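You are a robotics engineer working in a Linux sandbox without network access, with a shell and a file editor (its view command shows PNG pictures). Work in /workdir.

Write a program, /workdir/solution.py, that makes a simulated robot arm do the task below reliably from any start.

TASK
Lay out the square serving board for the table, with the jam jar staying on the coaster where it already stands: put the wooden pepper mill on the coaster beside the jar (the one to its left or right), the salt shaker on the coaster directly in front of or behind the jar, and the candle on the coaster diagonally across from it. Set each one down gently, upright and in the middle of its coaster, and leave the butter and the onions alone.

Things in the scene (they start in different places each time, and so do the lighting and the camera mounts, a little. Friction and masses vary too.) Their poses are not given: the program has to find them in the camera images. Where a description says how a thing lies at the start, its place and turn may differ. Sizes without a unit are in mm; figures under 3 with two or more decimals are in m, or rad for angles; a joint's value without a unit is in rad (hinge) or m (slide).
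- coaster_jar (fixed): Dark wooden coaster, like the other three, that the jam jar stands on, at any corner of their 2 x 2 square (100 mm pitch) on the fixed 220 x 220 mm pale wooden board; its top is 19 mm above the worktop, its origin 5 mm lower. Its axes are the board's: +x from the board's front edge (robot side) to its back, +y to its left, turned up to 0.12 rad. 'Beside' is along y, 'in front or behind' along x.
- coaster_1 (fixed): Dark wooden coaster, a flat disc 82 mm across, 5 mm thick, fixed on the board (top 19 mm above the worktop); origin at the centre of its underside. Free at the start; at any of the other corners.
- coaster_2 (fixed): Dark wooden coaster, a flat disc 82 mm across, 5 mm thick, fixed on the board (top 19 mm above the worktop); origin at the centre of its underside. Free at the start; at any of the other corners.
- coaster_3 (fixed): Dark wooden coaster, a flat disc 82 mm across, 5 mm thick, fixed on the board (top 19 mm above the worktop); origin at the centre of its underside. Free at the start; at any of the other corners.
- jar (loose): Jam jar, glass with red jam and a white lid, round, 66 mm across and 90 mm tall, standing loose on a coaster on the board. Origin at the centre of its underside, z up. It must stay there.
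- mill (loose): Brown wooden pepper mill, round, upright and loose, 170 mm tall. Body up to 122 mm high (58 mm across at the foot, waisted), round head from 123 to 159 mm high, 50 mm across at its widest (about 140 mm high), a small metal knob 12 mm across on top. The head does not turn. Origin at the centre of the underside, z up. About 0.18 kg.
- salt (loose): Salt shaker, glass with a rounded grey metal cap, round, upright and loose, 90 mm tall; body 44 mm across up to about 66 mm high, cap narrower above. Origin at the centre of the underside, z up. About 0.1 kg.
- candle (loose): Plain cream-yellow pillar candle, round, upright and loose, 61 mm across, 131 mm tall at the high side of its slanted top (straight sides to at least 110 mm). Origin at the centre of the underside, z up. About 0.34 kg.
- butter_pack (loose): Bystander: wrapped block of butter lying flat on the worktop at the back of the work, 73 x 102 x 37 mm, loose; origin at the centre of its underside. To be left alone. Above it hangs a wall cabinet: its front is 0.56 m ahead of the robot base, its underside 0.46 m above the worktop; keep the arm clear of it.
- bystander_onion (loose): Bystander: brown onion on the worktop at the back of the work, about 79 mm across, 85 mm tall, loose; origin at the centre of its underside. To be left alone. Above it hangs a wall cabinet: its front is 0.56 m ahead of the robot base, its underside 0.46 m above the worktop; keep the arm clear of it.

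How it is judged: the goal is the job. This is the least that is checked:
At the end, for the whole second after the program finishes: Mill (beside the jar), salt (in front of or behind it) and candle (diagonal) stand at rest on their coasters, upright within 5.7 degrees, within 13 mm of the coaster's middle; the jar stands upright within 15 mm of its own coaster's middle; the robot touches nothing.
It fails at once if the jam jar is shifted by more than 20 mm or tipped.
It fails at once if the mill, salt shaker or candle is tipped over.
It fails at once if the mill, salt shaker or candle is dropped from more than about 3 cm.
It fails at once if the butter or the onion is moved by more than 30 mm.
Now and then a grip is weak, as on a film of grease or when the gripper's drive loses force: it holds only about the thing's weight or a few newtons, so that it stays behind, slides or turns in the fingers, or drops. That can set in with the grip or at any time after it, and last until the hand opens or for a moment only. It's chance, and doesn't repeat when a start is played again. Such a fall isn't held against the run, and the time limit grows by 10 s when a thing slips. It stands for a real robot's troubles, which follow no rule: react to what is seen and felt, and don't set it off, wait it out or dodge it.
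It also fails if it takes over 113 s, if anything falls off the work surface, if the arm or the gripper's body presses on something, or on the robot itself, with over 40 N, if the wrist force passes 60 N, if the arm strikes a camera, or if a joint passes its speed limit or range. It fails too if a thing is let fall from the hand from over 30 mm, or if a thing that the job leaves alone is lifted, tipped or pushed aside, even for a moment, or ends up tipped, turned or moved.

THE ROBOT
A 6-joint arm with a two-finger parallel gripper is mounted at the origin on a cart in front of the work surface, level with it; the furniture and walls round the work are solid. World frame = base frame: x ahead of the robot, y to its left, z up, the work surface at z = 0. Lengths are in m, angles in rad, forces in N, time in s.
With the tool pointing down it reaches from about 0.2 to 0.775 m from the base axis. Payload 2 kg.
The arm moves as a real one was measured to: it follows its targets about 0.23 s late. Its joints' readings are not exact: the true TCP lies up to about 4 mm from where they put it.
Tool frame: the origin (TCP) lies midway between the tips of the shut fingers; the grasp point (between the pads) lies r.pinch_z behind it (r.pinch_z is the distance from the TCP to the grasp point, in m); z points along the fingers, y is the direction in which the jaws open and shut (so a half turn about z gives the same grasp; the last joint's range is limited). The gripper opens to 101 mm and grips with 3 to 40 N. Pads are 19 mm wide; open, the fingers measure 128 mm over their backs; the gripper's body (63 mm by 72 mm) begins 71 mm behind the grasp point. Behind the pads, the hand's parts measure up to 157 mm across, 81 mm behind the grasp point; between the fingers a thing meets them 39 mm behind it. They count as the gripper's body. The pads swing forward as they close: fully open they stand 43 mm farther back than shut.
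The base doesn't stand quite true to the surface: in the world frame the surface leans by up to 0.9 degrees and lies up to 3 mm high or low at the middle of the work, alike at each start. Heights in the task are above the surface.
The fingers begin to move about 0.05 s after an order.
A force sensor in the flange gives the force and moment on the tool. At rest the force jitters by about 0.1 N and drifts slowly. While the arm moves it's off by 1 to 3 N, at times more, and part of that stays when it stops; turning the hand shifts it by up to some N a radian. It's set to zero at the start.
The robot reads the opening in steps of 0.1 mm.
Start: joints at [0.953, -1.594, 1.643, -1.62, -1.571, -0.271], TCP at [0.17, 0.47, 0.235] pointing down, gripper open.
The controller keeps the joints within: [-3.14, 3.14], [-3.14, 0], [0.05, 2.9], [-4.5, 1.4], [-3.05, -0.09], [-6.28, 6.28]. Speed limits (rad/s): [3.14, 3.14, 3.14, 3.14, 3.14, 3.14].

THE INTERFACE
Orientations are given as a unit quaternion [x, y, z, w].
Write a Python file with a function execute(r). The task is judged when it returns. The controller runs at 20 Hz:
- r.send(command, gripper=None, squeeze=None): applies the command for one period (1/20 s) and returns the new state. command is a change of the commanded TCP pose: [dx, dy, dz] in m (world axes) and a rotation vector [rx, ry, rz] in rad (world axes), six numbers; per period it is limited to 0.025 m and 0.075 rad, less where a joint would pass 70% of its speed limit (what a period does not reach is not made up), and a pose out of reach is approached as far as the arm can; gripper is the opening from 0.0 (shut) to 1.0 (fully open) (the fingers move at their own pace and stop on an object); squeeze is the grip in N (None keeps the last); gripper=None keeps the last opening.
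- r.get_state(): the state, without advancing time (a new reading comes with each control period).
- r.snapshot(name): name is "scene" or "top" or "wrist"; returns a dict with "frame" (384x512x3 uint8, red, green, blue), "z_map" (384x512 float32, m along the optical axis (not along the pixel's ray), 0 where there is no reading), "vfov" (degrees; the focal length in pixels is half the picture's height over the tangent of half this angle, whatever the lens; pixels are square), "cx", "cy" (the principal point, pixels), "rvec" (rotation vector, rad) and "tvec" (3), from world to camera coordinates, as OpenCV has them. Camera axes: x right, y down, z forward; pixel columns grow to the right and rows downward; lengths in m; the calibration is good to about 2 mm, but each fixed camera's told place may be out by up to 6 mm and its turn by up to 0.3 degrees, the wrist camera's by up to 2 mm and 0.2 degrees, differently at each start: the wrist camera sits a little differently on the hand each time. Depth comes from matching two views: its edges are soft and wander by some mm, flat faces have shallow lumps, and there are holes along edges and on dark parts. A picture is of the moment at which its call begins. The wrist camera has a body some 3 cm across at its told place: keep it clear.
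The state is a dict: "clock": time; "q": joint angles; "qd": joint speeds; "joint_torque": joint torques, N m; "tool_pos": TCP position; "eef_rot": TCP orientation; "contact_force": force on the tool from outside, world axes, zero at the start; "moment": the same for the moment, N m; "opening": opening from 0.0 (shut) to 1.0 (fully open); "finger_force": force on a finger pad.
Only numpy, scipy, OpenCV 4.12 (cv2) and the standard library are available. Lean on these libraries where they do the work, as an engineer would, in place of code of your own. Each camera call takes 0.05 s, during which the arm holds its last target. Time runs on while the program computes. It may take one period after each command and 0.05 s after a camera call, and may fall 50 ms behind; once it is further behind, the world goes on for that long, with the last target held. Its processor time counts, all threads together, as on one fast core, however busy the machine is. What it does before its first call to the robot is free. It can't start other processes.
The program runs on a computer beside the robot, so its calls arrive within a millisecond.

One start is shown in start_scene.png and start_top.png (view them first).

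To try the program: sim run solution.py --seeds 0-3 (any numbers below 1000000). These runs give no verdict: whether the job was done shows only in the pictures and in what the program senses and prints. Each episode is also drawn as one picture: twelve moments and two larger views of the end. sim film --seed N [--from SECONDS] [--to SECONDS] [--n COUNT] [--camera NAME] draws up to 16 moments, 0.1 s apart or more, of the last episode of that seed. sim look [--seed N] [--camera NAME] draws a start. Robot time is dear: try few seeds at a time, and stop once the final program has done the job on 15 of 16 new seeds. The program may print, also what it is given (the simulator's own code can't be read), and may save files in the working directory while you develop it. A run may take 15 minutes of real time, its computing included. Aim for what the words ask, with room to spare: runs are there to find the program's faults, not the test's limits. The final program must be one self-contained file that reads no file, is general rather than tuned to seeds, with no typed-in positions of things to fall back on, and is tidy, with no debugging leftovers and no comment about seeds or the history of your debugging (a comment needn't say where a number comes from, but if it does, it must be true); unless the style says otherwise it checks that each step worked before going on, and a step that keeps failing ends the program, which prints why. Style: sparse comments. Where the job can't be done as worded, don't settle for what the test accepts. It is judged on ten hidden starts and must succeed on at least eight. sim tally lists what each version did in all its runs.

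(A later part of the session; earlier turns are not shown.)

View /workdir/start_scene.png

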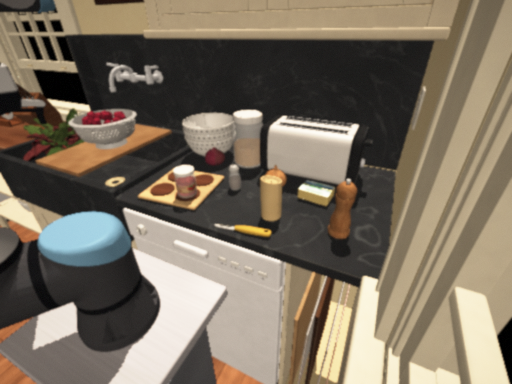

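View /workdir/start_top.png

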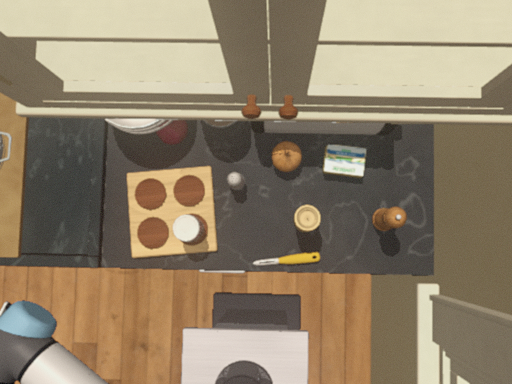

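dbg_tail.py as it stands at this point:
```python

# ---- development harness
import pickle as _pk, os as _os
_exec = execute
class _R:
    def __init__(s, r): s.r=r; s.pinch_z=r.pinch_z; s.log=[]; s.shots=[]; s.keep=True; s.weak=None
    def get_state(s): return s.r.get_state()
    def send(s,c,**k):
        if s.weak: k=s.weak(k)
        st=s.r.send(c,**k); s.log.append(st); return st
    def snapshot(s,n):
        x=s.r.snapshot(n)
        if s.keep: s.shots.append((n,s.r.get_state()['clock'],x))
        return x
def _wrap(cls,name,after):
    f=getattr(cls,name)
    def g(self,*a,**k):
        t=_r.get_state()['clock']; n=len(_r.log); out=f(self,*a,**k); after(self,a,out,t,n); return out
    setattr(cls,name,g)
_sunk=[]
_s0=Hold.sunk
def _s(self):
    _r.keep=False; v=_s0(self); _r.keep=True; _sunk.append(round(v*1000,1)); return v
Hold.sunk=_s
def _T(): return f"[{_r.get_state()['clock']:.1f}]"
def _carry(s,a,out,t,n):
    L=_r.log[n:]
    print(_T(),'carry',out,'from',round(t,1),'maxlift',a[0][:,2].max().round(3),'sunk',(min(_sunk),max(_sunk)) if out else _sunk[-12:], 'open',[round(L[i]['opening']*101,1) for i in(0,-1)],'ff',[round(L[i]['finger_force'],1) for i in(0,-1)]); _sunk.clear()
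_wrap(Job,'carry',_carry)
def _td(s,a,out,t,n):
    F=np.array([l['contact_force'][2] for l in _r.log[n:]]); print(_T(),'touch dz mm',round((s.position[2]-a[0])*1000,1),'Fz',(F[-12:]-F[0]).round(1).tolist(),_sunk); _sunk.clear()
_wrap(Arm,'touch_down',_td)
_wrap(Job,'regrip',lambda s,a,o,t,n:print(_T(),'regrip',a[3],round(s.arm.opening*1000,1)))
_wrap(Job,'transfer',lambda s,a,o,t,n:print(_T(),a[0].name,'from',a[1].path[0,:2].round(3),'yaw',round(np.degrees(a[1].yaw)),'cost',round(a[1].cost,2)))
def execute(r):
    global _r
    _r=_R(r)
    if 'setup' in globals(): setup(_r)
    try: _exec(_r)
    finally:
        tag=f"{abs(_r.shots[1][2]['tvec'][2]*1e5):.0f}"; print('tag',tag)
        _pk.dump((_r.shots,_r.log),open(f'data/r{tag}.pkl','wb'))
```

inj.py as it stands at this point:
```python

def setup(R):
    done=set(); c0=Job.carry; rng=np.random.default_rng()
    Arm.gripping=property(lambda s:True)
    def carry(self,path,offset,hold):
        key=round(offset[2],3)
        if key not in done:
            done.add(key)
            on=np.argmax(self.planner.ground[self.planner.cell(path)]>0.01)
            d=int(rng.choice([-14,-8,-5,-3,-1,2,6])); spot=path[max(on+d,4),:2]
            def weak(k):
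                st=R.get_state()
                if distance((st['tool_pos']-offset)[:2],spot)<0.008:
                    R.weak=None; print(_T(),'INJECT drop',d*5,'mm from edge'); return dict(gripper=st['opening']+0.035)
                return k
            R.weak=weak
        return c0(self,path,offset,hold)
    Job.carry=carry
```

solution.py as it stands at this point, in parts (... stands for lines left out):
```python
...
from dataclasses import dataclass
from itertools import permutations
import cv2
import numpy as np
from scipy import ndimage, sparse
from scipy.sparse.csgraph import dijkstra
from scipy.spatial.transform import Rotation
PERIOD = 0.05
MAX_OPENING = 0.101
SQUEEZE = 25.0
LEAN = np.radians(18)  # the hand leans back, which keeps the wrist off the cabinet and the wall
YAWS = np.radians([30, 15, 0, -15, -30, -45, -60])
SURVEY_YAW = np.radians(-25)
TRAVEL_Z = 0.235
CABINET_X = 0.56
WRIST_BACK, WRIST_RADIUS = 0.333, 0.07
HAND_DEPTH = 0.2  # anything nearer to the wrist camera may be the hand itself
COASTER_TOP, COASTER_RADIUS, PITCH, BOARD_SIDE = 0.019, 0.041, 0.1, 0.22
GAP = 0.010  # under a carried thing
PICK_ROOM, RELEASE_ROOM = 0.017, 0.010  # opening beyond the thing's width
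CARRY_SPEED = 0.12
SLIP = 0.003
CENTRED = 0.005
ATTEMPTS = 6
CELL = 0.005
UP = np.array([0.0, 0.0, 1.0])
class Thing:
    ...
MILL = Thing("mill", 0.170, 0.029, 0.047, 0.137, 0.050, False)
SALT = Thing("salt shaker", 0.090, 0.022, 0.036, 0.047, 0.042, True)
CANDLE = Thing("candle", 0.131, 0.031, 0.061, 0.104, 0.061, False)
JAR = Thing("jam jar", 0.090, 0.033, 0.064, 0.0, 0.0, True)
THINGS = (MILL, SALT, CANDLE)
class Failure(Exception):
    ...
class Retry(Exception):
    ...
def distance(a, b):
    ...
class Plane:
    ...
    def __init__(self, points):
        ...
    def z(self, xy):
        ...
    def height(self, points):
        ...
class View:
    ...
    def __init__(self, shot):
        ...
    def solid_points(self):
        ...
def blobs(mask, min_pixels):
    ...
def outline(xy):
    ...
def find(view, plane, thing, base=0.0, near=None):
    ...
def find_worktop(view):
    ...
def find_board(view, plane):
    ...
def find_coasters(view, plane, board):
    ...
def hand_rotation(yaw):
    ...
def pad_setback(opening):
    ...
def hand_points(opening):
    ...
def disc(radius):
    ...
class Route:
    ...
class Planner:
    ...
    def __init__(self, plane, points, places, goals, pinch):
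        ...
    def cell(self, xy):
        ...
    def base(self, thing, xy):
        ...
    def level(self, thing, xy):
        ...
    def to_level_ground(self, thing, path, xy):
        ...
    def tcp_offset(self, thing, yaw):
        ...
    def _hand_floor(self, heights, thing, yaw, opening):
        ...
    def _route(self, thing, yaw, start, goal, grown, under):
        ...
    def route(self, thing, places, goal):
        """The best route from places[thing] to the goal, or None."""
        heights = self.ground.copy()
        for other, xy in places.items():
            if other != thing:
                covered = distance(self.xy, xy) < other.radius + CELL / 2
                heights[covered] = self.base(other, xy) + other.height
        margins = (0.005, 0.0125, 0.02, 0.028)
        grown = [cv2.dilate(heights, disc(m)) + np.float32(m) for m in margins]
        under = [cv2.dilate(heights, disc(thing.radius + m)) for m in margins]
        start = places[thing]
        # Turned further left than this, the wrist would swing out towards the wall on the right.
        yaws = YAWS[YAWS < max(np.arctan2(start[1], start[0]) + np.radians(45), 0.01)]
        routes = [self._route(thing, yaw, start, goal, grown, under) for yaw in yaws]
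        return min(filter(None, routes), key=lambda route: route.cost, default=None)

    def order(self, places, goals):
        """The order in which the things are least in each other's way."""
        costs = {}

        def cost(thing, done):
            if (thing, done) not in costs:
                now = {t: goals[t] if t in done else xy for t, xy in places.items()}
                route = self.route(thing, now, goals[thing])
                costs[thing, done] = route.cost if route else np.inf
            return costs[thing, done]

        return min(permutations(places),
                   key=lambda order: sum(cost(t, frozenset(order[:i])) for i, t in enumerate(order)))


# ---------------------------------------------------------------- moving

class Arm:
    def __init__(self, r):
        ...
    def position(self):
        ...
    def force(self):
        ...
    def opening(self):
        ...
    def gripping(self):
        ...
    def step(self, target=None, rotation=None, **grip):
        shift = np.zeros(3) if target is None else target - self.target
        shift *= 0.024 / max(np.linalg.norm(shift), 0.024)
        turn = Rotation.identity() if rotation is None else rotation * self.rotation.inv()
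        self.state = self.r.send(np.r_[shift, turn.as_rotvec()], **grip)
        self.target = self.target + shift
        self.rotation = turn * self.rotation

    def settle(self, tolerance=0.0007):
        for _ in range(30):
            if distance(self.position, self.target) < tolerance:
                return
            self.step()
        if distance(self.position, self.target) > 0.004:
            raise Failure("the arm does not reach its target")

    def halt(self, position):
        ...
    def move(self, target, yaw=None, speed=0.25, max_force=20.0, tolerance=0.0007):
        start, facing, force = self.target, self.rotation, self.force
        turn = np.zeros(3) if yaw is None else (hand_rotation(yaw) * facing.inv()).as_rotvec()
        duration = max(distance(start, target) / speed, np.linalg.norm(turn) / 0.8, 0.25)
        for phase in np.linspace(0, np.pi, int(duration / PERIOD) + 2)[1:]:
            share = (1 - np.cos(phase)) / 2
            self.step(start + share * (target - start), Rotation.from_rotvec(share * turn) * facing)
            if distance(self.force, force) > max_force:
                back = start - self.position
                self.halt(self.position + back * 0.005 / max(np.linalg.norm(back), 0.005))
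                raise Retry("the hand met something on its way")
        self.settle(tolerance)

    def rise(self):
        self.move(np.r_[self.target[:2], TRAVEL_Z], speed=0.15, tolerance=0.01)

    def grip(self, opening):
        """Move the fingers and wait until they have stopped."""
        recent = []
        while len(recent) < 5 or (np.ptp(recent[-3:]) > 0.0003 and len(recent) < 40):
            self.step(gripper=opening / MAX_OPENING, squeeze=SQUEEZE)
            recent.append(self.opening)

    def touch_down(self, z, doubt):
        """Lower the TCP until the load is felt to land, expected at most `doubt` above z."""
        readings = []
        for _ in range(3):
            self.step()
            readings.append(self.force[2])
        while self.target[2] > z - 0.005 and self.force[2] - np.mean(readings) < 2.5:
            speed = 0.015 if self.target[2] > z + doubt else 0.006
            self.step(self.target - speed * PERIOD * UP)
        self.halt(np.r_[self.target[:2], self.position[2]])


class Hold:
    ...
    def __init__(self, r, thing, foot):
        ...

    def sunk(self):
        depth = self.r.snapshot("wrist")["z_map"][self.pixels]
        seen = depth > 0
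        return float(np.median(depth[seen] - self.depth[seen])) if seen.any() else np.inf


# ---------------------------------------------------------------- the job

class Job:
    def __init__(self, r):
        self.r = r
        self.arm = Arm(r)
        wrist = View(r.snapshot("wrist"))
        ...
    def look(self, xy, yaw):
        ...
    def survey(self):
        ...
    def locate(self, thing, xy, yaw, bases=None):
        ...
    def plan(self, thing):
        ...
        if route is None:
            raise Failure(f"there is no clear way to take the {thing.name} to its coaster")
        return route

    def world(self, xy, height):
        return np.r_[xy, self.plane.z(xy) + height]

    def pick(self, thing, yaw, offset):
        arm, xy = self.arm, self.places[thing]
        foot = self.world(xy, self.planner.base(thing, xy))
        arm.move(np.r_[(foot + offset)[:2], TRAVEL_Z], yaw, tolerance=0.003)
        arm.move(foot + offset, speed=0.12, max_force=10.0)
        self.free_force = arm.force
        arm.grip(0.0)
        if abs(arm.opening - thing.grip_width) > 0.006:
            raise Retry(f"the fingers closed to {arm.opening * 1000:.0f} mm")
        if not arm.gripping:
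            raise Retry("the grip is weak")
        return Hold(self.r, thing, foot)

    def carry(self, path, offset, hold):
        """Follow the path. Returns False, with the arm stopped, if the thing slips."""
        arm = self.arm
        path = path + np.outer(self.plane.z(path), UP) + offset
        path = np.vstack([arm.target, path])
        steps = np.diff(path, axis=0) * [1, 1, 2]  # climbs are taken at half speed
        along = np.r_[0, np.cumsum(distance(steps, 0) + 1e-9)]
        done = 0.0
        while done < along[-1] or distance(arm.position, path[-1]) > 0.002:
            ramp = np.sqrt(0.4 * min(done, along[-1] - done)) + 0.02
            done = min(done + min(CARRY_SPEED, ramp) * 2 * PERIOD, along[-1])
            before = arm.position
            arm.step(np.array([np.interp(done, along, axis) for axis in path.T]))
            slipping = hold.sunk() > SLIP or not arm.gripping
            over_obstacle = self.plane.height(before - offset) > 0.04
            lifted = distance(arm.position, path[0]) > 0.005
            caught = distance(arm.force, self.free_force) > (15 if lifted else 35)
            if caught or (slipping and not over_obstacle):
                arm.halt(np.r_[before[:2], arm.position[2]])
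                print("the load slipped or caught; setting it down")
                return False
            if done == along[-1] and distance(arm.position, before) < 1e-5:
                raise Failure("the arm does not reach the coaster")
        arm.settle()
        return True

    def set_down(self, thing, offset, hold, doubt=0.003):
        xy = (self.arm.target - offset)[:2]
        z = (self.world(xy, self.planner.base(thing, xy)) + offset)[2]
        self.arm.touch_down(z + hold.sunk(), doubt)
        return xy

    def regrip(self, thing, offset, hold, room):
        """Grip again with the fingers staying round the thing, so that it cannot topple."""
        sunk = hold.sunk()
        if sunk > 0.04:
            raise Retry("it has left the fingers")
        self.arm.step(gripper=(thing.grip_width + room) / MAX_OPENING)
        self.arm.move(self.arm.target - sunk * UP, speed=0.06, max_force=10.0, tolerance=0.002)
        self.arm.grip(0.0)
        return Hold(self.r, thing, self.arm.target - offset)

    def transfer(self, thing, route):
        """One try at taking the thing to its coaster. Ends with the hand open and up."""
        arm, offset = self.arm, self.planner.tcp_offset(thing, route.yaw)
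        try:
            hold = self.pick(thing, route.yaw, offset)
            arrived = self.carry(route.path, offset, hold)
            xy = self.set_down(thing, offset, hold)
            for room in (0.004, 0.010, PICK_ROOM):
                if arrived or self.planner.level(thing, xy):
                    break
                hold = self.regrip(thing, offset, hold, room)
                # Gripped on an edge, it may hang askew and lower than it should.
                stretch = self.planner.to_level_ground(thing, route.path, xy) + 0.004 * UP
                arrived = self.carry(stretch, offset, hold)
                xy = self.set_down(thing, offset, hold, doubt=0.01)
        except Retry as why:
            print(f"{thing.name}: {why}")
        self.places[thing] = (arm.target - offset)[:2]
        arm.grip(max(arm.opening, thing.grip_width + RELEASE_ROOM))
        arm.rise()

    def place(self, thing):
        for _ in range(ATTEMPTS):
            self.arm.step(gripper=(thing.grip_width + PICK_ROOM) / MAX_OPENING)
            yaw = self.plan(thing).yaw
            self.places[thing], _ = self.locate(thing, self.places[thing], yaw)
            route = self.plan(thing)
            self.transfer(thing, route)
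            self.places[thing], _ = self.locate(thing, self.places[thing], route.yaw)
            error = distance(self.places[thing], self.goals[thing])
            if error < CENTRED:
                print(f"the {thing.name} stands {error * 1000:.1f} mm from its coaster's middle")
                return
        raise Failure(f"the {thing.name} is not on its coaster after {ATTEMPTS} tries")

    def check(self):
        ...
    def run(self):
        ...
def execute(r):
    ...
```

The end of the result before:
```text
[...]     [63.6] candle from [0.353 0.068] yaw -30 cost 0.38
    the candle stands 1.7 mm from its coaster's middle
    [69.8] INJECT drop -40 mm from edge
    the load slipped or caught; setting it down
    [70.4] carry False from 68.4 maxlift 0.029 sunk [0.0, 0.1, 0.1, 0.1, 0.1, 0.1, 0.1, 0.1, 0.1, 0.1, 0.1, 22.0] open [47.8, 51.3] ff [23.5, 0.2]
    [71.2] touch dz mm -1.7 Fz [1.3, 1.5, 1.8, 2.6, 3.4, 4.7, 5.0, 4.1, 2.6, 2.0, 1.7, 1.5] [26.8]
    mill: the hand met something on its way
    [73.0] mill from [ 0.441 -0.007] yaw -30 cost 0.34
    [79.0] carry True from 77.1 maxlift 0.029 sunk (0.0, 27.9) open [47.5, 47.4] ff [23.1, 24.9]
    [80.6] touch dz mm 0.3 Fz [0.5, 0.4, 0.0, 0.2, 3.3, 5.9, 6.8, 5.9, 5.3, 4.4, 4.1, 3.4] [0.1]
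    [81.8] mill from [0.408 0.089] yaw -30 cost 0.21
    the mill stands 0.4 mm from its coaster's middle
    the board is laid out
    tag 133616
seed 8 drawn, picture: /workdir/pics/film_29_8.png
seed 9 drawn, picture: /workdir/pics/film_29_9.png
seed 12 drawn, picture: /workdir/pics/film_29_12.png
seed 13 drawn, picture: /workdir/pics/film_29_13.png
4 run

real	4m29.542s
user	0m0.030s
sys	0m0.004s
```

```bash
cd /workdir; python3 - <<'E'
s=open('solution.py').read()
def rep(a,b):
    global s
    assert a in s,a
    s=s.replace(a,b)
a=s.index("    def settle(");b=s.index("    def halt(")
s=s[:a]+s[b:]
a=s.index("        for phase in np.linspace");b=s.index("    def rise(")
s=s[:a]+'''        periods = int(duration / PERIOD) + 1
        for n in range(1, periods + 30):
            share = (1 - np.cos(np.pi * min(n / periods, 1))) / 2
            self.step(start + share * (target - start), Rotation.from_rotvec(share * turn) * facing)
            if distance(self.force, force) > max_force:
                back = start - self.position
                self.halt(self.position + back * 0.005 / max(np.linalg.norm(back), 0.005))
                raise Retry("the hand met something on its way")
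            if n >= periods and distance(self.position, target) < tolerance:
                return
        if distance(self.position, target) > 0.004:
            raise Failure("the arm does not reach its target")

'''+s[b:]
rep('''speed=0.15, tolerance=0.01)''','''speed=0.15, max_force=40.0, tolerance=0.01)''')
a=s.index("    def touch_down(");b=s.index("# ---------------------------------------------------------------- the job")
s=s[:a]+'''    def feel_down(self, lowest, creep_below):
        """Lower the TCP until something is felt, or to the lowest z allowed."""
        readings = []
        for _ in range(3):
            self.step()
            readings.append(self.force[2])
        while self.target[2] > lowest and self.force[2] - np.mean(readings) < 2.5:
            speed = 0.014 if self.target[2] > creep_below else 0.006
            self.step(self.target - speed * PERIOD * UP)
        self.halt(np.r_[self.target[:2], self.position[2]])


class Hold:
    """A thing in the fingers, its underside `offset` short of the TCP, seen by the wrist camera."""

    def __init__(self, arm, thing, offset):
        self.arm, self.thing, self.offset = arm, thing, offset
        view = View(arm.r.snapshot("wrist"))
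        from_top = view.points - (self.foot + thing.height * UP)
        self.pixels = ((view.depth > 0) & (np.abs(from_top[..., 2] + 0.01) < 0.018)
                       & (distance(from_top[..., :2], 0) < 0.3 * thing.top_width))
        if self.pixels.sum() < 50:
            raise Retry("it is not seen between the fingers")
        self.depth = view.depth[self.pixels]

    @property
    def foot(self):
        return self.arm.position - self.offset

    def sunk(self):
        """How far it has slid down since it was gripped."""
        depth = self.arm.r.snapshot("wrist")["z_map"][self.pixels]
        seen = depth > 0
        return float(np.median(depth[seen] - self.depth[seen])) if seen.any() else np.inf


'''+s[b:]
a=s.index("    def pick(");b=s.index("    def place(")
s=s[:a]+'''    def pick(self, thing, yaw, offset):
        arm, xy = self.arm, self.places[thing]
        tcp = self.world(xy, self.planner.base(thing, xy)) + offset
        arm.move(np.r_[tcp[:2], TRAVEL_Z], yaw, tolerance=0.003)
        arm.move(tcp, speed=0.12, max_force=10.0)
        self.free_force = arm.force
        arm.grip(0.0)
        if abs(arm.opening - thing.grip_width) > 0.006:
            raise Retry(f"the fingers closed to {arm.opening * 1000:.0f} mm")
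        if not arm.gripping:
            raise Retry("the grip is weak")
        return Hold(arm, thing, offset)

    def carry(self, hold, path):
        """Follow the path. Returns False, with the arm stopped, if the thing slips or catches."""
        arm = self.arm
        path = np.vstack([arm.target, path + np.outer(self.plane.z(path), UP) + hold.offset])
        steps = np.diff(path, axis=0) * [1, 1, 2]  # climbs are taken at half speed
        along = np.r_[0, np.cumsum(distance(steps, 0) + 1e-9)]
        done, overdue = 0.0, 0
        while done < along[-1] or distance(arm.position, path[-1]) > 0.001:
            ramp = np.sqrt(0.4 * min(done, along[-1] - done)) + 0.02
            done = min(done + min(CARRY_SPEED, ramp) * 2 * PERIOD, along[-1])
            before = arm.position
            arm.step(np.array([np.interp(done, along, axis) for axis in path.T]))
            slipping = hold.sunk() > SLIP or not arm.gripping
            over_obstacle = self.plane.height(hold.foot) > 0.04
            lifted = distance(arm.position, path[0]) > 0.005
            caught = distance(arm.force, self.free_force) > (15 if lifted else 35)
            if caught or (slipping and not over_obstacle):
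                arm.halt(np.r_[before[:2], max(arm.position[2], arm.target[2])])
                print(f"the {hold.thing.name} {'caught' if caught else 'slipped'}; setting it down")
                return False
            overdue += done == along[-1]
            if overdue > 20:
                break
        return True

    def set_down(self, hold, doubt=0.003):
        """Lower the thing until it lands, which may be up to `doubt` sooner than expected."""
        xy = hold.foot[:2]
        ground = self.world(xy, self.planner.base(hold.thing, xy))
        z = (ground + hold.offset)[2] + hold.sunk()
        self.arm.feel_down(z - 0.005, z + doubt)

    def stands_firm(self, hold):
        on_worktop = self.plane.height(hold.foot) - hold.sunk() < 0.003
        return on_worktop or self.planner.level(hold.thing, hold.foot)

    def regrip(self, hold, room):
        """Grip again with the fingers staying round the thing, so that it cannot topple."""
        arm, thing = self.arm, hold.thing
        sunk = np.clip(hold.sunk(), 0, 0.03)
        z = arm.position[2] - sunk
        arm.step(gripper=(thing.grip_width + room) / MAX_OPENING)
        arm.feel_down(z - 0.002, -np.inf)
        arm.grip(0.0)
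        if arm.opening < 0.7 * thing.grip_width:
            raise Retry("it has left the fingers")
        return Hold(arm, thing, hold.offset + (arm.position[2] - z) * UP)

    def transfer(self, thing, route):
        """One try at taking the thing to its coaster. Ends with the hand open and up."""
        arm, offset = self.arm, self.planner.tcp_offset(thing, route.yaw)
        try:
            hold = self.pick(thing, route.yaw, offset)
            arrived = self.carry(hold, route.path)
            self.set_down(hold)
            for room in (0.004, 0.010, PICK_ROOM):
                if arrived or self.stands_firm(hold):
                    break
                hold = self.regrip(hold, room)
                stretch = self.planner.to_level_ground(thing, route.path, hold.foot[:2])
                # Gripped on an edge, it may hang askew and lower than it should.
                arrived = self.carry(hold, stretch + 0.004 * UP)
                self.set_down(hold, doubt=0.01)
        except Retry as why:
            print(f"{thing.name}: {why}")
        self.places[thing] = (arm.position - offset)[:2]
        arm.grip(max(arm.opening, thing.grip_width + RELEASE_ROOM))
        arm.rise()

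'''+s[b:]
open('solution.py','w').write(s)
s=open('dbg_tail.py').read()
rep("a[0][:,2].max()","a[1][:,2].max()");rep("'touch_down'","'feel_down'");rep("-a[0])*1000","-a[0]-.005)*1000");rep("'regrip',a[3]","'regrip',a[1]")
rep("(F[-12:]-F[0]).round(1).tolist()","(F.max()-F[0]).round(1),(F[-1]-F[0]).round(1)")
rep("_sunk[-12:]","_sunk[-4:]")
open('dbg_tail.py','w').write(s)
s=open('inj.py').read()
rep("def carry(self,path,offset,hold):\n        key=round(offset[2],3)","def carry(self,hold,path):\n        key=hold.thing.name; offset=hold.offset")
rep("c0(self,path,offset,hold)","c0(self,hold,path)");rep("[-14,-8,-5,-3,-1,2,6]","[-8,-6,-5,-4,-3,-1,2]")
open('inj.py','w').write(s)
E
cat solution.py dbg_tail.py inj.py > dbg.py; time sim run dbg.py --seeds 8,13,14 | cut -c1-170
```

```text
seed 8: ran (106.59 s, 1.89 s of it while the program computed)
  peaks (forces smoothed over 0.04 s; joint_speed as a share of its limit): {'wrist_N': 11.44, 'joint_speed': 0.56}
  printed:
    [14.7] INJECT drop -20 mm from edge
    the mill slipped; setting it down
    [15.3] carry False from 12.9 maxlift 0.029 sunk [0.1, 0.1, 0.1, 13.2] open [47.4, 50.9] ff [23.4, 0.1]
    [16.3] touch dz mm -4.0 Fz 0.7 0.2 [17.2]
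    [18.2] touch dz mm -2.3 Fz 1.4 0.0 [15.0, 15.3]
    [18.5] regrip 0.004 46.9
    [19.9] carry True from 18.5 maxlift 0.032 sunk (0.0, 0.1) open [46.9, 46.9] ff [23.2, 24.5]
    [23.3] touch dz mm -1.2 Fz 5.9 2.7 [0.1]
    [24.6] mill from [ 0.461 -0.007] yaw -30 cost 0.55
    [31.8] carry True from 28.6 maxlift 0.029 sunk (0.0, 0.2) open [47.4, 47.4] ff [23.3, 24.9]
    [33.6] touch dz mm -0.4 Fz 5.8 2.6 [0.2]
    [34.7] mill from [0.423 0.09 ] yaw -30 cost 0.44
    the mill stands 0.8 mm from its coaster's middle
    [46.5] INJECT drop -25 mm from edge
    the candle slipped; setting it down
    [47.1] carry False from 41.6 maxlift 0.029 sunk [-0.0, -0.0, -0.0, 12.6] open [59.6, 63.1] ff [28.1, 0.2]
    [48.6] touch dz mm -4.0 Fz 1.7 -0.8 [14.0]
    [50.2] touch dz mm -2.8 Fz 2.3 0.0 [9.7, 9.8]
    [50.5] regrip 0.004 60.4
    [51.8] carry True from 50.5 maxlift 0.032 sunk (0.0, 0.2) open [60.4, 60.3] ff [25.2, 27.9]
    [54.1] touch dz mm 4.7 Fz 9.4 5.8 [0.2]
    [55.6] candle from [ 0.411 -0.394] yaw -45 cost 1.07
    [62.7] carry True from 59.9 maxlift 0.029 sunk (-0.0, 0.1) open [61.1, 60.9] ff [25.3, 28.4]
    [64.5] touch dz mm -0.4 Fz 7.6 4.7 [0.1]
    [65.8] candle from [0.383 0.089] yaw -30 cost 0.37
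    the candle stands 0.5 mm from its coaster's middle
    [75.3] INJECT drop -15 mm from edge
    the salt shaker slipped; setting it down
    [75.9] carry False from 72.2 maxlift 0.029 sunk [0.1, 0.1, 0.1, 10.9] open [39.5, 43.0] ff [22.1, 0.0]
    [76.9] touch dz mm -1.5 Fz 3.5 0.8 [15.4]
    [78.3] touch dz mm 4.9 Fz 2.9 -0.3 [15.3, 15.5]
    [78.6] regrip 0.004 42.6
    the salt shaker slipped; setting it down
    [79.4] carry False from 78.6 maxlift 0.031 sunk [0.2, 0.8, 2.0, 3.6] open [42.6, 36.8] ff [19.8, 21.6]
    [81.8] touch dz mm 2.0 Fz 8.5 4.0 [3.6]
    [82.9] touch dz mm -2.4 Fz 1.1 0.6 [3.5, 3.6]
    [83.2] regrip 0.01 37.2
    [84.5] carry True from 83.2 maxlift 0.031 sunk (-0.0, 0.2) open [37.2, 37.1] ff [20.7, 21.6]
    [87.6] touch dz mm 1.3 Fz 6.8 2.5 [0.2]
    [89.3] salt shaker from [ 0.459 -0.164] yaw 0 cost 2.54
    [96.1] carry True from 94.2 maxlift 0.029 sunk (-0.0, 0.2) open [39.4, 39.3] ff [21.9, 23.3]
    [97.7] touch dz mm 0.8 Fz 8.3 2.4 [0.2]
    [99.4] salt shaker from [0.418 0.096] yaw 30 cost 0.37
    the salt shaker stands 1.7 mm from its coaster's middle
    the board is laid out
    tag 133417
seed 13: ran (97.73 s, 2.03 s of it while the program computed)
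  peaks (forces smoothed over 0.04 s; joint_speed as a share of its limit): {'wrist_N': 10.34, 'joint_speed': 0.51}
  printed:
    [15.8] INJECT drop -40 mm from edge
    the salt shaker slipped; setting it down
    [16.4] carry False from 12.6 maxlift 0.029 sunk [0.1, 0.1, 0.1, 22.0] open [39.7, 43.1] ff [22.1, 0.2]
    [17.8] touch dz mm -3.8 Fz 1.1 -0.3 [26.3]
    [19.4] salt shaker from [ 0.406 -0.2  ] yaw -15 cost 1.22
    [27.0] carry True from 24.0 maxlift 0.029 sunk (0.0, 22.4) open [40.8, 40.5] ff [22.2, 23.7]
    [28.9] touch dz mm -0.5 Fz 8.7 2.2 [0.2]
    [30.6] salt shaker from [0.411 0.088] yaw -15 cost 0.88
    the salt shaker stands 0.2 mm from its coaster's middle
    [42.3] INJECT drop -25 mm from edge
    the candle slipped; setting it down
    [42.9] carry False from 37.4 maxlift 0.029 sunk [0.0, 0.0, 0.0, 11.7] open [59.4, 62.9] ff [25.8, 0.8]
    [43.8] touch dz mm 1.2 Fz 4.3 0.5 [13.1]
    [45.5] touch dz mm -2.3 Fz 1.2 0.2 [12.6, 12.6]
    [45.8] regrip 0.004 62.7
    [47.2] carry True from 45.8 maxlift 0.031 sunk (0.0, 0.2) open [62.7, 62.6] ff [23.8, 26.7]
    [49.6] touch dz mm 4.5 Fz 5.0 3.3 [0.2]
    [51.0] candle from [ 0.428 -0.379] yaw 0 cost 0.9
    [58.6] carry True from 55.7 maxlift 0.029 sunk (-0.0, 0.1) open [60.5, 60.5] ff [26.3, 28.1]
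    [60.5] touch dz mm -1.1 Fz 7.0 4.4 [0.1]
    [61.8] candle from [0.357 0.085] yaw -30 cost 0.36
    the candle stands 1.6 mm from its coaster's middle
    [68.5] INJECT drop 10 mm from edge
    the mill slipped; setting it down
    [69.1] carry False from 66.6 maxlift 0.029 sunk [0.0, 0.0, 0.1, 9.4] open [47.8, 51.3] ff [23.7, 0.1]
    [70.4] touch dz mm -3.8 Fz 1.1 0.7 [10.3]
    [71.7] touch dz mm -2.3 Fz 0.3 -0.4 [6.9, 6.9]
    [72.0] regrip 0.004 47.9
    [73.1] carry True from 72.0 maxlift 0.033 sunk (-0.0, 0.1) open [47.9, 47.8] ff [23.8, 25.0]
    [75.8] touch dz mm -0.1 Fz 7.5 4.1 [0.0]
    [77.0] mill from [ 0.441 -0.007] yaw -30 cost 0.34
    [81.9] carry True from 80.9 maxlift 0.029 sunk (0.0, 0.1) open [47.9, 47.8] ff [23.5, 25.0]
    [83.0] touch dz mm 6.0 Fz 14.0 5.2 [0.1]
    [84.1] mill from [0.405 0.16 ] yaw -30 cost 0.02
    [88.9] carry True from 88.0 maxlift 0.029 sunk (0.0, 0.1) open [47.8, 47.8] ff [23.4, 25.0]
    [90.5] touch dz mm 0.4 Fz 6.6 3.5 [0.1]
    [91.7] mill from [0.406 0.172] yaw -30 cost 0.01
    the mill stands 0.5 mm from its coaster's middle
    the board is laid out
    tag 133616
seed 14: ran (71.33 s, 1.83 s of it while the program computed)
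  peaks (forces smoothed over 0.04 s; joint_speed as a share of its limit): {'wrist_N': 8.85, 'joint_speed': 0.39}
  printed:
    [14.8] INJECT drop -15 mm from edge
    the mill slipped; setting it down
    [15.4] carry False from 11.0 maxlift 0.029 sunk [0.1, -0.0, 0.0, 13.0] open [47.2, 50.8] ff [23.2, 0.0]
    [16.8] touch dz mm -3.9 Fz 0.0 -0.6 [14.7]
    [18.4] touch dz mm -2.6 Fz 0.4 -0.6 [10.8, 10.8]
    [18.7] regrip 0.004 47.1
    [20.1] carry True from 18.7 maxlift 0.031 sunk (0.0, 0.2) open [47.1, 47.1] ff [23.5, 24.7]
    [23.1] touch dz mm 1.1 Fz 5.8 3.5 [0.1]
    [24.4] mill from [ 0.382 -0.286] yaw -30 cost 0.8
    [31.7] carry True from 28.4 maxlift 0.029 sunk (0.0, 0.2) open [47.1, 46.9] ff [23.6, 24.8]
    [33.7] touch dz mm -1.6 Fz 6.7 3.3 [0.1]
    [34.9] mill from [0.363 0.054] yaw -30 cost 0.43
    the mill stands 0.6 mm from its coaster's middle
    [44.3] INJECT drop -40 mm from edge
    the salt shaker slipped; setting it down
    [44.9] carry False from 41.2 maxlift 0.029 sunk [0.1, 0.1, 0.1, 16.8] open [40.4, 43.8] ff [22.3, 0.0]
    [46.6] touch dz mm -3.9 Fz 0.5 -0.7 [25.1]
    [48.3] salt shaker from [ 0.502 -0.178] yaw -15 cost 0.55
    [55.1] carry True from 53.1 maxlift 0.029 sunk (-0.0, 20.1) open [40.6, 40.4] ff [21.9, 23.7]
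    [56.7] touch dz mm 1.0 Fz 9.3 2.7 [0.2]
    [58.4] salt shaker from [0.362 0.058] yaw -30 cost 0.31
    the salt shaker stands 1.1 mm from its coaster's middle
    [66.0] INJECT drop -25 mm from edge
    the candle slipped; setting it down
    [66.6] carry False from 63.4 maxlift 0.031 sunk [0.1, 0.1, 0.1, 11.1] open [61.1, 64.5] ff [24.9, 0.0]
    [67.1] touch dz mm -130.9 Fz 0.0 -0.3 [144.6]
    [68.4] candle from [ 0.451 -0.022] yaw -30 cost 1.62
    stopped: the candle is not seen standing upright
    tag 131124
seed 8 drawn, picture: /workdir/pics/film_32_8.png
seed 13 drawn, picture: /workdir/pics/film_32_13.png
seed 14 drawn, picture: /workdir/pics/film_32_14.png
3 run

real	4m1.197s
user	0m0.030s
sys	0m0.003s
```

```bash
cd /workdir; cat > clr.py <<'E'
import pickle,glob,numpy as np
d=[.1625,0,0,.1333,.0997,.0996];a=[0,-.425,-.3922,0,0,0];al=[np.pi/2,0,0,np.pi/2,-np.pi/2,0]
def fk(q):
    T=np.diag([-1.,-1,1,1]);o=[]
    for i in range(6):
        c,s,ca,sa=np.cos(q[i]),np.sin(q[i]),np.cos(al[i]),np.sin(al[i])
        T=T@np.array([[c,-s*ca,s*sa,a[i]*c],[s,c*ca,-c*sa,a[i]*s],[0,sa,ca,d[i]],[0,0,0,1]]);o.append(T)
    return o
def box(p,lo,hi): return np.linalg.norm(np.maximum(0,np.maximum(np.array(lo)-p,p-np.array(hi))),axis=-1)
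for f in sorted(glob.glob('data/r*.pkl')):
    _,log=pickle.load(open(f,'rb'));m=np.ones(4)*9
    for l in log[::2]:
        F=fk(l['q']);P=lambda i,z=0:F[i][:3,3]+z*F[i][:3,2]
        S=np.array([P(2,-.03),P(2,.03),P(3,-.03),P(3),P(3,.05),P(4,-.03),P(4),P(5)]);r=.048
        e=np.array([P(1,-.02),P(1,.15)])
        m=np.minimum(m,[min(box(S,[.14,-1,-1],[.26,-.445,2]).min(),box(S,[.26,-1,-1],[1,-.47,2]).min())-r,box(S,[.56,-1,.46],[1,1,2]).min()-r,np.linalg.norm(np.vstack([S,e])-[-.14,-.39,.49],axis=1).min()-.07,l['q'][2]*0+9])
    print(f,m[:3].round(3),'fk err',np.linalg.norm(P(5,.233)-l['tool_pos']).round(4))
E
python3 clr.py; awk 'length>100' solution.py; sed -n '175,300p' solution.py
```

```text
data/r131124.pkl [0.154 0.073 0.211] fk err 0.0006
data/r131138.pkl [0.073 0.057 0.198] fk err 0.0007
data/r131503.pkl [0.054 0.073 0.174] fk err 0.0006
data/r132381.pkl [0.07  0.077 0.172] fk err 0.0006
data/r132448.pkl [0.061 0.068 0.154] fk err 0.0008
data/r133137.pkl [0.015 0.056 0.187] fk err 0.0006
data/r133417.pkl [0.058 0.08  0.184] fk err 0.0006
data/r133616.pkl [0.021 0.058 0.188] fk err 0.0006
data/r134128.pkl [0.119 0.059 0.19 ] fk err 0.0007
data/r134458.pkl [0.06  0.072 0.174] fk err 0.0006
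data/r134928.pkl [0.054 0.065 0.166] fk err 0.0006
data/r135154.pkl [0.068 0.073 0.213] fk err 0.0006
data/r135178.pkl [0.071 0.062 0.194] fk err 0.0006
data/r135190.pkl [0.146 0.049 0.235] fk err 0.0007
data/r135359.pkl [0.089 0.065 0.192] fk err 0.0007
                   key=lambda order: sum(cost(t, frozenset(order[:i])) for i, t in enumerate(order)))
    free = []
    for pixels in blobs(raised, 500):
        centre, width = outline(xy[pixels])
        middle_seen = distance(xy[pixels], centre).min() < 0.008
        if abs(width - 2 * COASTER_RADIUS) < 0.008 and middle_seen:
            free.append(centre)
    for diagonal, beside, in_line in permutations(free, 3):
        along_x, along_y = beside - diagonal, in_line - diagonal
        square = np.allclose(distance([along_x, along_y, along_x - along_y], 0),
                             [PITCH, PITCH, PITCH * np.sqrt(2)], atol=0.005)
        if square and abs(along_x[0]) > abs(along_x[1]):
            return {MILL: beside, SALT: in_line, CANDLE: diagonal, JAR: beside + along_y}
    return None


# ---------------------------------------------------------------- planning

def hand_rotation(yaw):
    return Rotation.from_euler("ZYX", [yaw, -LEAN, np.pi])


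def pad_setback(opening):
    """How far the swinging pads stand behind their shut position."""
    return np.interp(opening, [0, 0.044, 0.061, 0.081, 0.091, MAX_OPENING],
                     [0, 0.006, 0.012, 0.022, 0.029, 0.043])


def hand_points(opening):
    """Points on the hand's outside, in the tool frame."""
    half, back = opening / 2, pad_setback(opening)
    sections = [(0.010, half + 0.014, back), (0.010, half + 0.018, back + 0.03),
                (0.012, half + 0.029, back + 0.046), (0.012, half + 0.029, back + 0.06),
                (0.012, half / 2 + 0.032, back / 2 + 0.08)]
    points = [(sx * x, sy * y, -z) for x, y, z in sections for sx in (-1, 1) for sy in (-1, 1)]
    points += [(x, y, -z) for x in (-0.032, 0.032) for y in (-0.036, -0.012, 0.012, 0.036)
               for z in (0.086, 0.12, 0.16)]
    return np.array(points)


def disc(radius):
    n = int(np.ceil(radius / CELL))
    return (np.hypot(*np.mgrid[-n:n + 1, -n:n + 1]) * CELL <= radius).astype(np.uint8)


@dataclass
class Route:
    cost: float
    yaw: float
    path: np.ndarray  # of the thing's underside: x, y and height above the worktop


class Planner:
    """Low routes over a height map of everything that stays put."""

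    def __init__(self, plane, points, places, goals, pinch):
        self.pinch = pinch
        sites = np.array([*places.values(), *goals.values()])
        self.origin = sites.min(axis=0) - 0.22
        self.shape = tuple(np.ceil((np.ptp(sites, axis=0) + 0.44) / CELL).astype(int))
        self.xy = self.origin + CELL * np.moveaxis(np.indices(self.shape), 0, -1)

        for thing, xy in places.items():
            points = points[distance(points[:, :2], xy) > thing.radius + 0.012]
        cells, heights = np.ravel_multi_index(self.cell(points), self.shape), plane.height(points)
        cells, heights = cells[heights > -0.01], heights[heights > -0.01]
        highest = np.zeros(np.prod(self.shape))
        np.maximum.at(highest, cells, heights)
        count = np.bincount(cells, minlength=highest.size)
        mean = np.where(count, np.bincount(cells, heights, highest.size) / np.maximum(count, 1), -1)
        highest, mean = (a.reshape(self.shape).astype(np.float32) for a in (highest, mean))
        self.ground = np.where(highest > 0.03, highest, cv2.medianBlur(mean, 3))
        worktop = ndimage.binary_opening(np.abs(self.ground) < 0.004, iterations=2)
        self.ground[self.ground < 0.004] = 0
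        self.ground[self.ground > 0.19] = 0.5  # walls go on above the camera's view

        worktop[self.cell(sites)] = True
        inside = np.zeros(self.shape, np.uint8)
        cv2.fillConvexPoly(inside, cv2.convexHull(cv2.findNonZero(worktop.astype(np.uint8))), 1)
        inside[[0, -1]] = inside[:, [0, -1]] = 0
        self.from_edge = ndimage.distance_transform_edt(inside) * CELL

        ids = np.arange(inside.size).reshape(self.shape)
        steps = [(1, 0), (0, 1), (1, 1), (1, -1)]
        self.tails = np.tile(ids[inside > 0], len(steps))
        self.heads = np.concatenate([ids[inside > 0] + i * self.shape[1] + j for i, j in steps])
        self.lengths = np.repeat(distance(steps, 0) * CELL, inside.sum())

    def cell(self, xy):
        index = np.clip(np.rint((xy[..., :2] - self.origin) / CELL).astype(int),
                        0, np.array(self.shape) - 1)
        return index[..., 0], index[..., 1]

    def base(self, thing, xy):
        """Height of the ground that the thing would rest on."""
        return cv2.dilate(self.ground, disc(thing.radius - CELL))[self.cell(xy)]

    def level(self, thing, xy):
        """Whether the thing would stand flat at xy, or a little way off it."""
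        highest = cv2.dilate(self.ground, disc(thing.radius + 0.015))
        return (highest - cv2.erode(self.ground, disc(0.02)))[self.cell(xy)] < 0.003

    def to_level_ground(self, thing, path, xy):
        """The stretch of the path from xy to the nearest level spot on it."""
        here = np.argmin(distance(path[:, :2], xy))
        spots = np.append(np.flatnonzero(self.level(thing, path)), len(path) - 1)
        spot = spots[np.argmin(np.abs(spots - here))]
        stretch = path[here:spot + 1] if spot >= here else path[spot:here + 1][::-1]
        return np.vstack([np.r_[xy, stretch[0, 2]], stretch])

    def tcp_offset(self, thing, yaw):
        """From the underside of the gripped thing to the TCP."""
        ahead = self.pinch + pad_setback(thing.grip_width)
        return thing.grip_height * UP + hand_rotation(yaw).apply([0, 0, ahead])

    def _hand_floor(self, heights, thing, yaw, opening):
        """The lowest the thing's underside can be with the hand clear of `heights`."""
        points = hand_rotation(yaw).apply(hand_points(opening)) + self.tcp_offset(thing, yaw)
        floor = np.zeros_like(heights)
        for x, y, z in points:
            shift = (-round(x / CELL), -round(y / CELL))
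            np.maximum(floor, np.roll(heights, shift, (0, 1)) - np.float32(z), out=floor)
        return floor

    def _route(self, thing, yaw, start, goal, grown, under):
        floors = [np.maximum(u, self._hand_floor(g, thing, yaw, thing.grip_width))
                  for g, u in zip(grown, under)]
```

```bash
cd /workdir; python3 - <<'E'
s=open('solution.py').read()
def rep(a,b):
    global s
    assert a in s,a
    s=s.replace(a,b)
rep("max(np.arctan2(start[1], start[0]) + np.radians(45), 0.01)]","np.arctan2(start[1], start[0]) + np.radians(39)]")
rep('''        return min(permutations(places),
                   key=lambda order: sum(cost(t, frozenset(order[:i])) for i, t in enumerate(order)))
''','''        def total(order):
            return sum(cost(thing, frozenset(order[:i])) for i, thing in enumerate(order))

        return min(permutations(places), key=total)
''')
open('solution.py','w').write(s)
E
cat > mc.py <<'E'
import pickle,glob,sys,numpy as np
from solution import *
rng=np.random.default_rng(int(sys.argv[1]))
for f in sorted(glob.glob('data/r*.pkl'))[int(sys.argv[1])::4]:
    sh,_=pickle.load(open(f,'rb'));top=View(sh[1][2]);pl=find_worktop(top);b=find_board(top,pl)
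    V=[View(x[2]) for x in sh[2:6]];pts=np.vstack([v.solid_points()[::2] for v in V]);P=Plane(pts[::20]);g=find_coasters(V[0],P,b)
    p0={t:find(top,pl,t) for t in THINGS};p0={t:next(x for x in (find(v,P,t,0,p0[t]) for v in sorted(V,key=lambda v:distance(v.eye[:2],p0[t]))) if x is not None) for t in THINGS}
    pn=Planner(P,pts,p0,g,.015);free=cv2.dilate(pn.ground,disc(.06))<.004;out=[]
    for k in range(20):
        while True:
            xy=np.c_[rng.uniform(.365,.52,3),rng.uniform(-.395,.04,3)]
            if free[pn.cell(xy)].all() and min(distance(xy[i],xy[i-1]) for i in range(3))>.105: break
        pla=dict(zip(THINGS,xy));res=''
        for t in pn.order(pla,g):
            r=pn.route(t,pla,g[t]);pla[t]=g[t]+rng.normal(0,.0015,2)
            if r is None: res+=f' NONE:{t.name}'
            elif r.path[:,2].max()>.04: res+=f' HIGH:{t.name}:{r.path[:,2].max():.2f}'
        if res: out.append((res,xy.round(2).tolist()))
    print(f,(g[JAR]-b).round(2),len(out),*out[:4],sep='\n   ')
E
for i in 0 1 2 3; do OMP_NUM_THREADS=1 python3 mc.py $i > mc$i.txt 2>&1 & done; wait; cat mc?.txt
```

```text
data/r131124.pkl
   [ 0.06 -0.05]
   0
data/r132448.pkl
   [ 0.04 -0.05]
   0
data/r134128.pkl
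   [-0.05 -0.06]
   0
data/r135178.pkl
   [0.06 0.05]
   0
data/r131138.pkl
   [ 0.05 -0.06]
   0
data/r133137.pkl
   [0.05 0.05]
   0
data/r134458.pkl
   [-0.05 -0.05]
   0
data/r135190.pkl
   [ 0.05 -0.04]
   0
data/r131503.pkl
   [-0.04  0.05]
   0
data/r133417.pkl
   [ 0.06 -0.04]
   0
data/r134928.pkl
   [-0.05 -0.05]
   0
data/r135359.pkl
   [ 0.05 -0.05]
   0
data/r132381.pkl
   [0.05 0.05]
   0
data/r133616.pkl
   [-0.05  0.05]
   0
data/r135154.pkl
   [-0.05  0.05]
   0
```

```bash
cd /workdir; python3 - <<'E'
s=open('mc.py').read()
s=s.replace("r=pn.route(t,pla,g[t]);","r=pn.route(t,pla,g[t]);CL.append(clear(pn,t,r,pla));")
s=s.replace("rng=np.random","""CL=[]
from scipy.spatial import cKDTree
def clear(pn,t,r,pla):
    m=pn.ground>.03;O=pn.xy[m];H=pn.ground[m]
    c=cKDTree(O).query(r.path[:,:2])[0].min()-t.radius-.001
    hp=(hand_rotation(r.yaw).apply(hand_points(t.grip_width))+pn.tcp_offset(t,r.yaw))[None]+r.path[:,None];hp=hp.reshape(-1,3)
    h=np.hypot(distance(hp[::1,None,:2],O[None,::1]),np.maximum(hp[:,None,2]-H[None],0)).min()
    for o,xy in pla.items():
        if o!=t:
            c=min(c,distance(r.path[:,:2],xy).min()-t.radius-o.radius)
            h=min(h,np.hypot(np.maximum(distance(hp[:,:2],xy)-o.radius,0),np.maximum(hp[:,2]-o.height-pn.base(o,xy),0)).min())
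    return c,h
rng=np.random""",1).replace("range(20)","range(12)")
s+="print('clear',len(CL),np.percentile(CL,[0,1,3,10,50],axis=0).round(4).T)\n"
open('mc.py','w').write(s)
E
for i in 0 1 2 3; do OMP_NUM_THREADS=1 python3 mc.py $i > mc$i.txt 2>&1 & done; wait; grep -hA1 -E "clear|NONE|HIGH|Error" mc?.txt
```

```text
clear 144 [[0.005  0.0108 0.012  0.0154 0.0282]
 [0.0135 0.0141 0.0145 0.0164 0.0292]]
--
   (' HIGH:mill:0.05', [[0.5, -0.31], [0.47, -0.19], [0.41, -0.07]])
clear 144 [[0.0043 0.0054 0.0119 0.022  0.032 ]
 [0.0064 0.0128 0.0141 0.0177 0.0303]]
--
clear 144 [[0.0078 0.0098 0.012  0.0228 0.0284]
 [0.013  0.0131 0.0137 0.0169 0.0263]]
--
   (' HIGH:salt shaker:0.06', [[0.37, 0.03], [0.4, -0.3], [0.48, 0.03]])
data/r135154.pkl
--
clear 108 [[0.0062 0.0075 0.0116 0.0225 0.032 ]
 [0.006  0.0108 0.0128 0.016  0.0295]]
```

```bash
cd /workdir; python3 - <<'E'
s=open('solution.py').read()
a=s.index("        margins = (0.005,");b=s.index("        start = places[thing]")
s=s[:a]+'''        # The first margin, for the hand and for the thing, is kept always; the others if cheap.
        grown = [cv2.dilate(heights, disc(m)) + np.float32(m) for m in (0.005, 0.0125, 0.02, 0.028)]
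        under = [cv2.dilate(heights, disc(thing.radius + m)) for m in (0.01, 0.015, 0.021, 0.028)]
'''+s[b:]
open('solution.py','w').write(s)
E
for i in 0 1 2 3; do OMP_NUM_THREADS=1 python3 mc.py $i > mc$i.txt 2>&1 & done; wait; grep -hA1 -E "clear|NONE|HIGH|Error" mc?.txt
cat > fly.py <<'E'

def _order(self,places,goals): return (SALT,CANDLE,MILL)
Planner.order=_order
CABINET_X=0.56
_ro=Planner.route
def _route2(self,thing,places,goal):
    self.from_edge[self.xy[...,0]>0.55]=-1
    return _ro(self,thing,places,goal)
Planner.route=_route2
E
cat solution.py dbg_tail.py fly.py > dbg.py; sim run dbg.py --seeds 0 | cut -c1-170
```

```text
clear 144 [[0.0091 0.0134 0.0151 0.0168 0.0285]
 [0.012  0.0136 0.0142 0.0159 0.0289]]
--
clear 144 [[0.0085 0.0112 0.0156 0.024  0.032 ]
 [0.0098 0.0127 0.014  0.0178 0.0303]]
--
clear 144 [[0.01   0.0137 0.0154 0.0247 0.0283]
 [0.0119 0.0131 0.0138 0.0169 0.0264]]
--
   (' HIGH:salt shaker:0.04', [[0.46, -0.1], [0.42, -0.37], [0.38, -0.25]])
data/r133616.pkl
--
   (' HIGH:salt shaker:0.07', [[0.37, 0.03], [0.4, -0.3], [0.48, 0.03]])
data/r135154.pkl
--
clear 108 [[0.0096 0.0103 0.0127 0.0243 0.0323]
 [0.006  0.0079 0.0117 0.0174 0.0292]]
seed 0: ran (53.95 s, 0.4 s of it while the program computed)
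  peaks (forces smoothed over 0.04 s; joint_speed as a share of its limit): {'wrist_N': 9.57, 'joint_speed': 0.51}
  printed:
    [16.2] carry True from 10.5 maxlift 0.029 sunk (0.0, 0.2) open [40.2, 40.1] ff [21.9, 23.3]
    [17.8] touch dz mm 0.4 Fz 9.1 2.2 [0.1]
    [19.5] salt shaker from [ 0.365 -0.333] yaw -30 cost 0.97
    the salt shaker stands 1.6 mm from its coaster's middle
    [28.8] carry True from 24.6 maxlift 0.031 sunk (0.0, 0.1) open [59.6, 59.6] ff [26.1, 27.7]
    [30.5] touch dz mm -0.2 Fz 9.1 5.1 [0.1]
    [31.9] candle from [ 0.451 -0.006] yaw -15 cost 5.56
    the candle stands 0.4 mm from its coaster's middle
    [44.9] carry True from 37.5 maxlift 0.04 sunk (-0.0, 0.2) open [47.5, 47.5] ff [23.5, 24.9]
    [46.8] touch dz mm -1.2 Fz 8.0 3.3 [0.1]
    [48.0] mill from [ 0.432 -0.162] yaw -30 cost 10.19
    the mill stands 0.5 mm from its coaster's middle
    the board is laid out
    tag 132448
seed 0 drawn, picture: /workdir/pics/film_33_0.png
1 run
```

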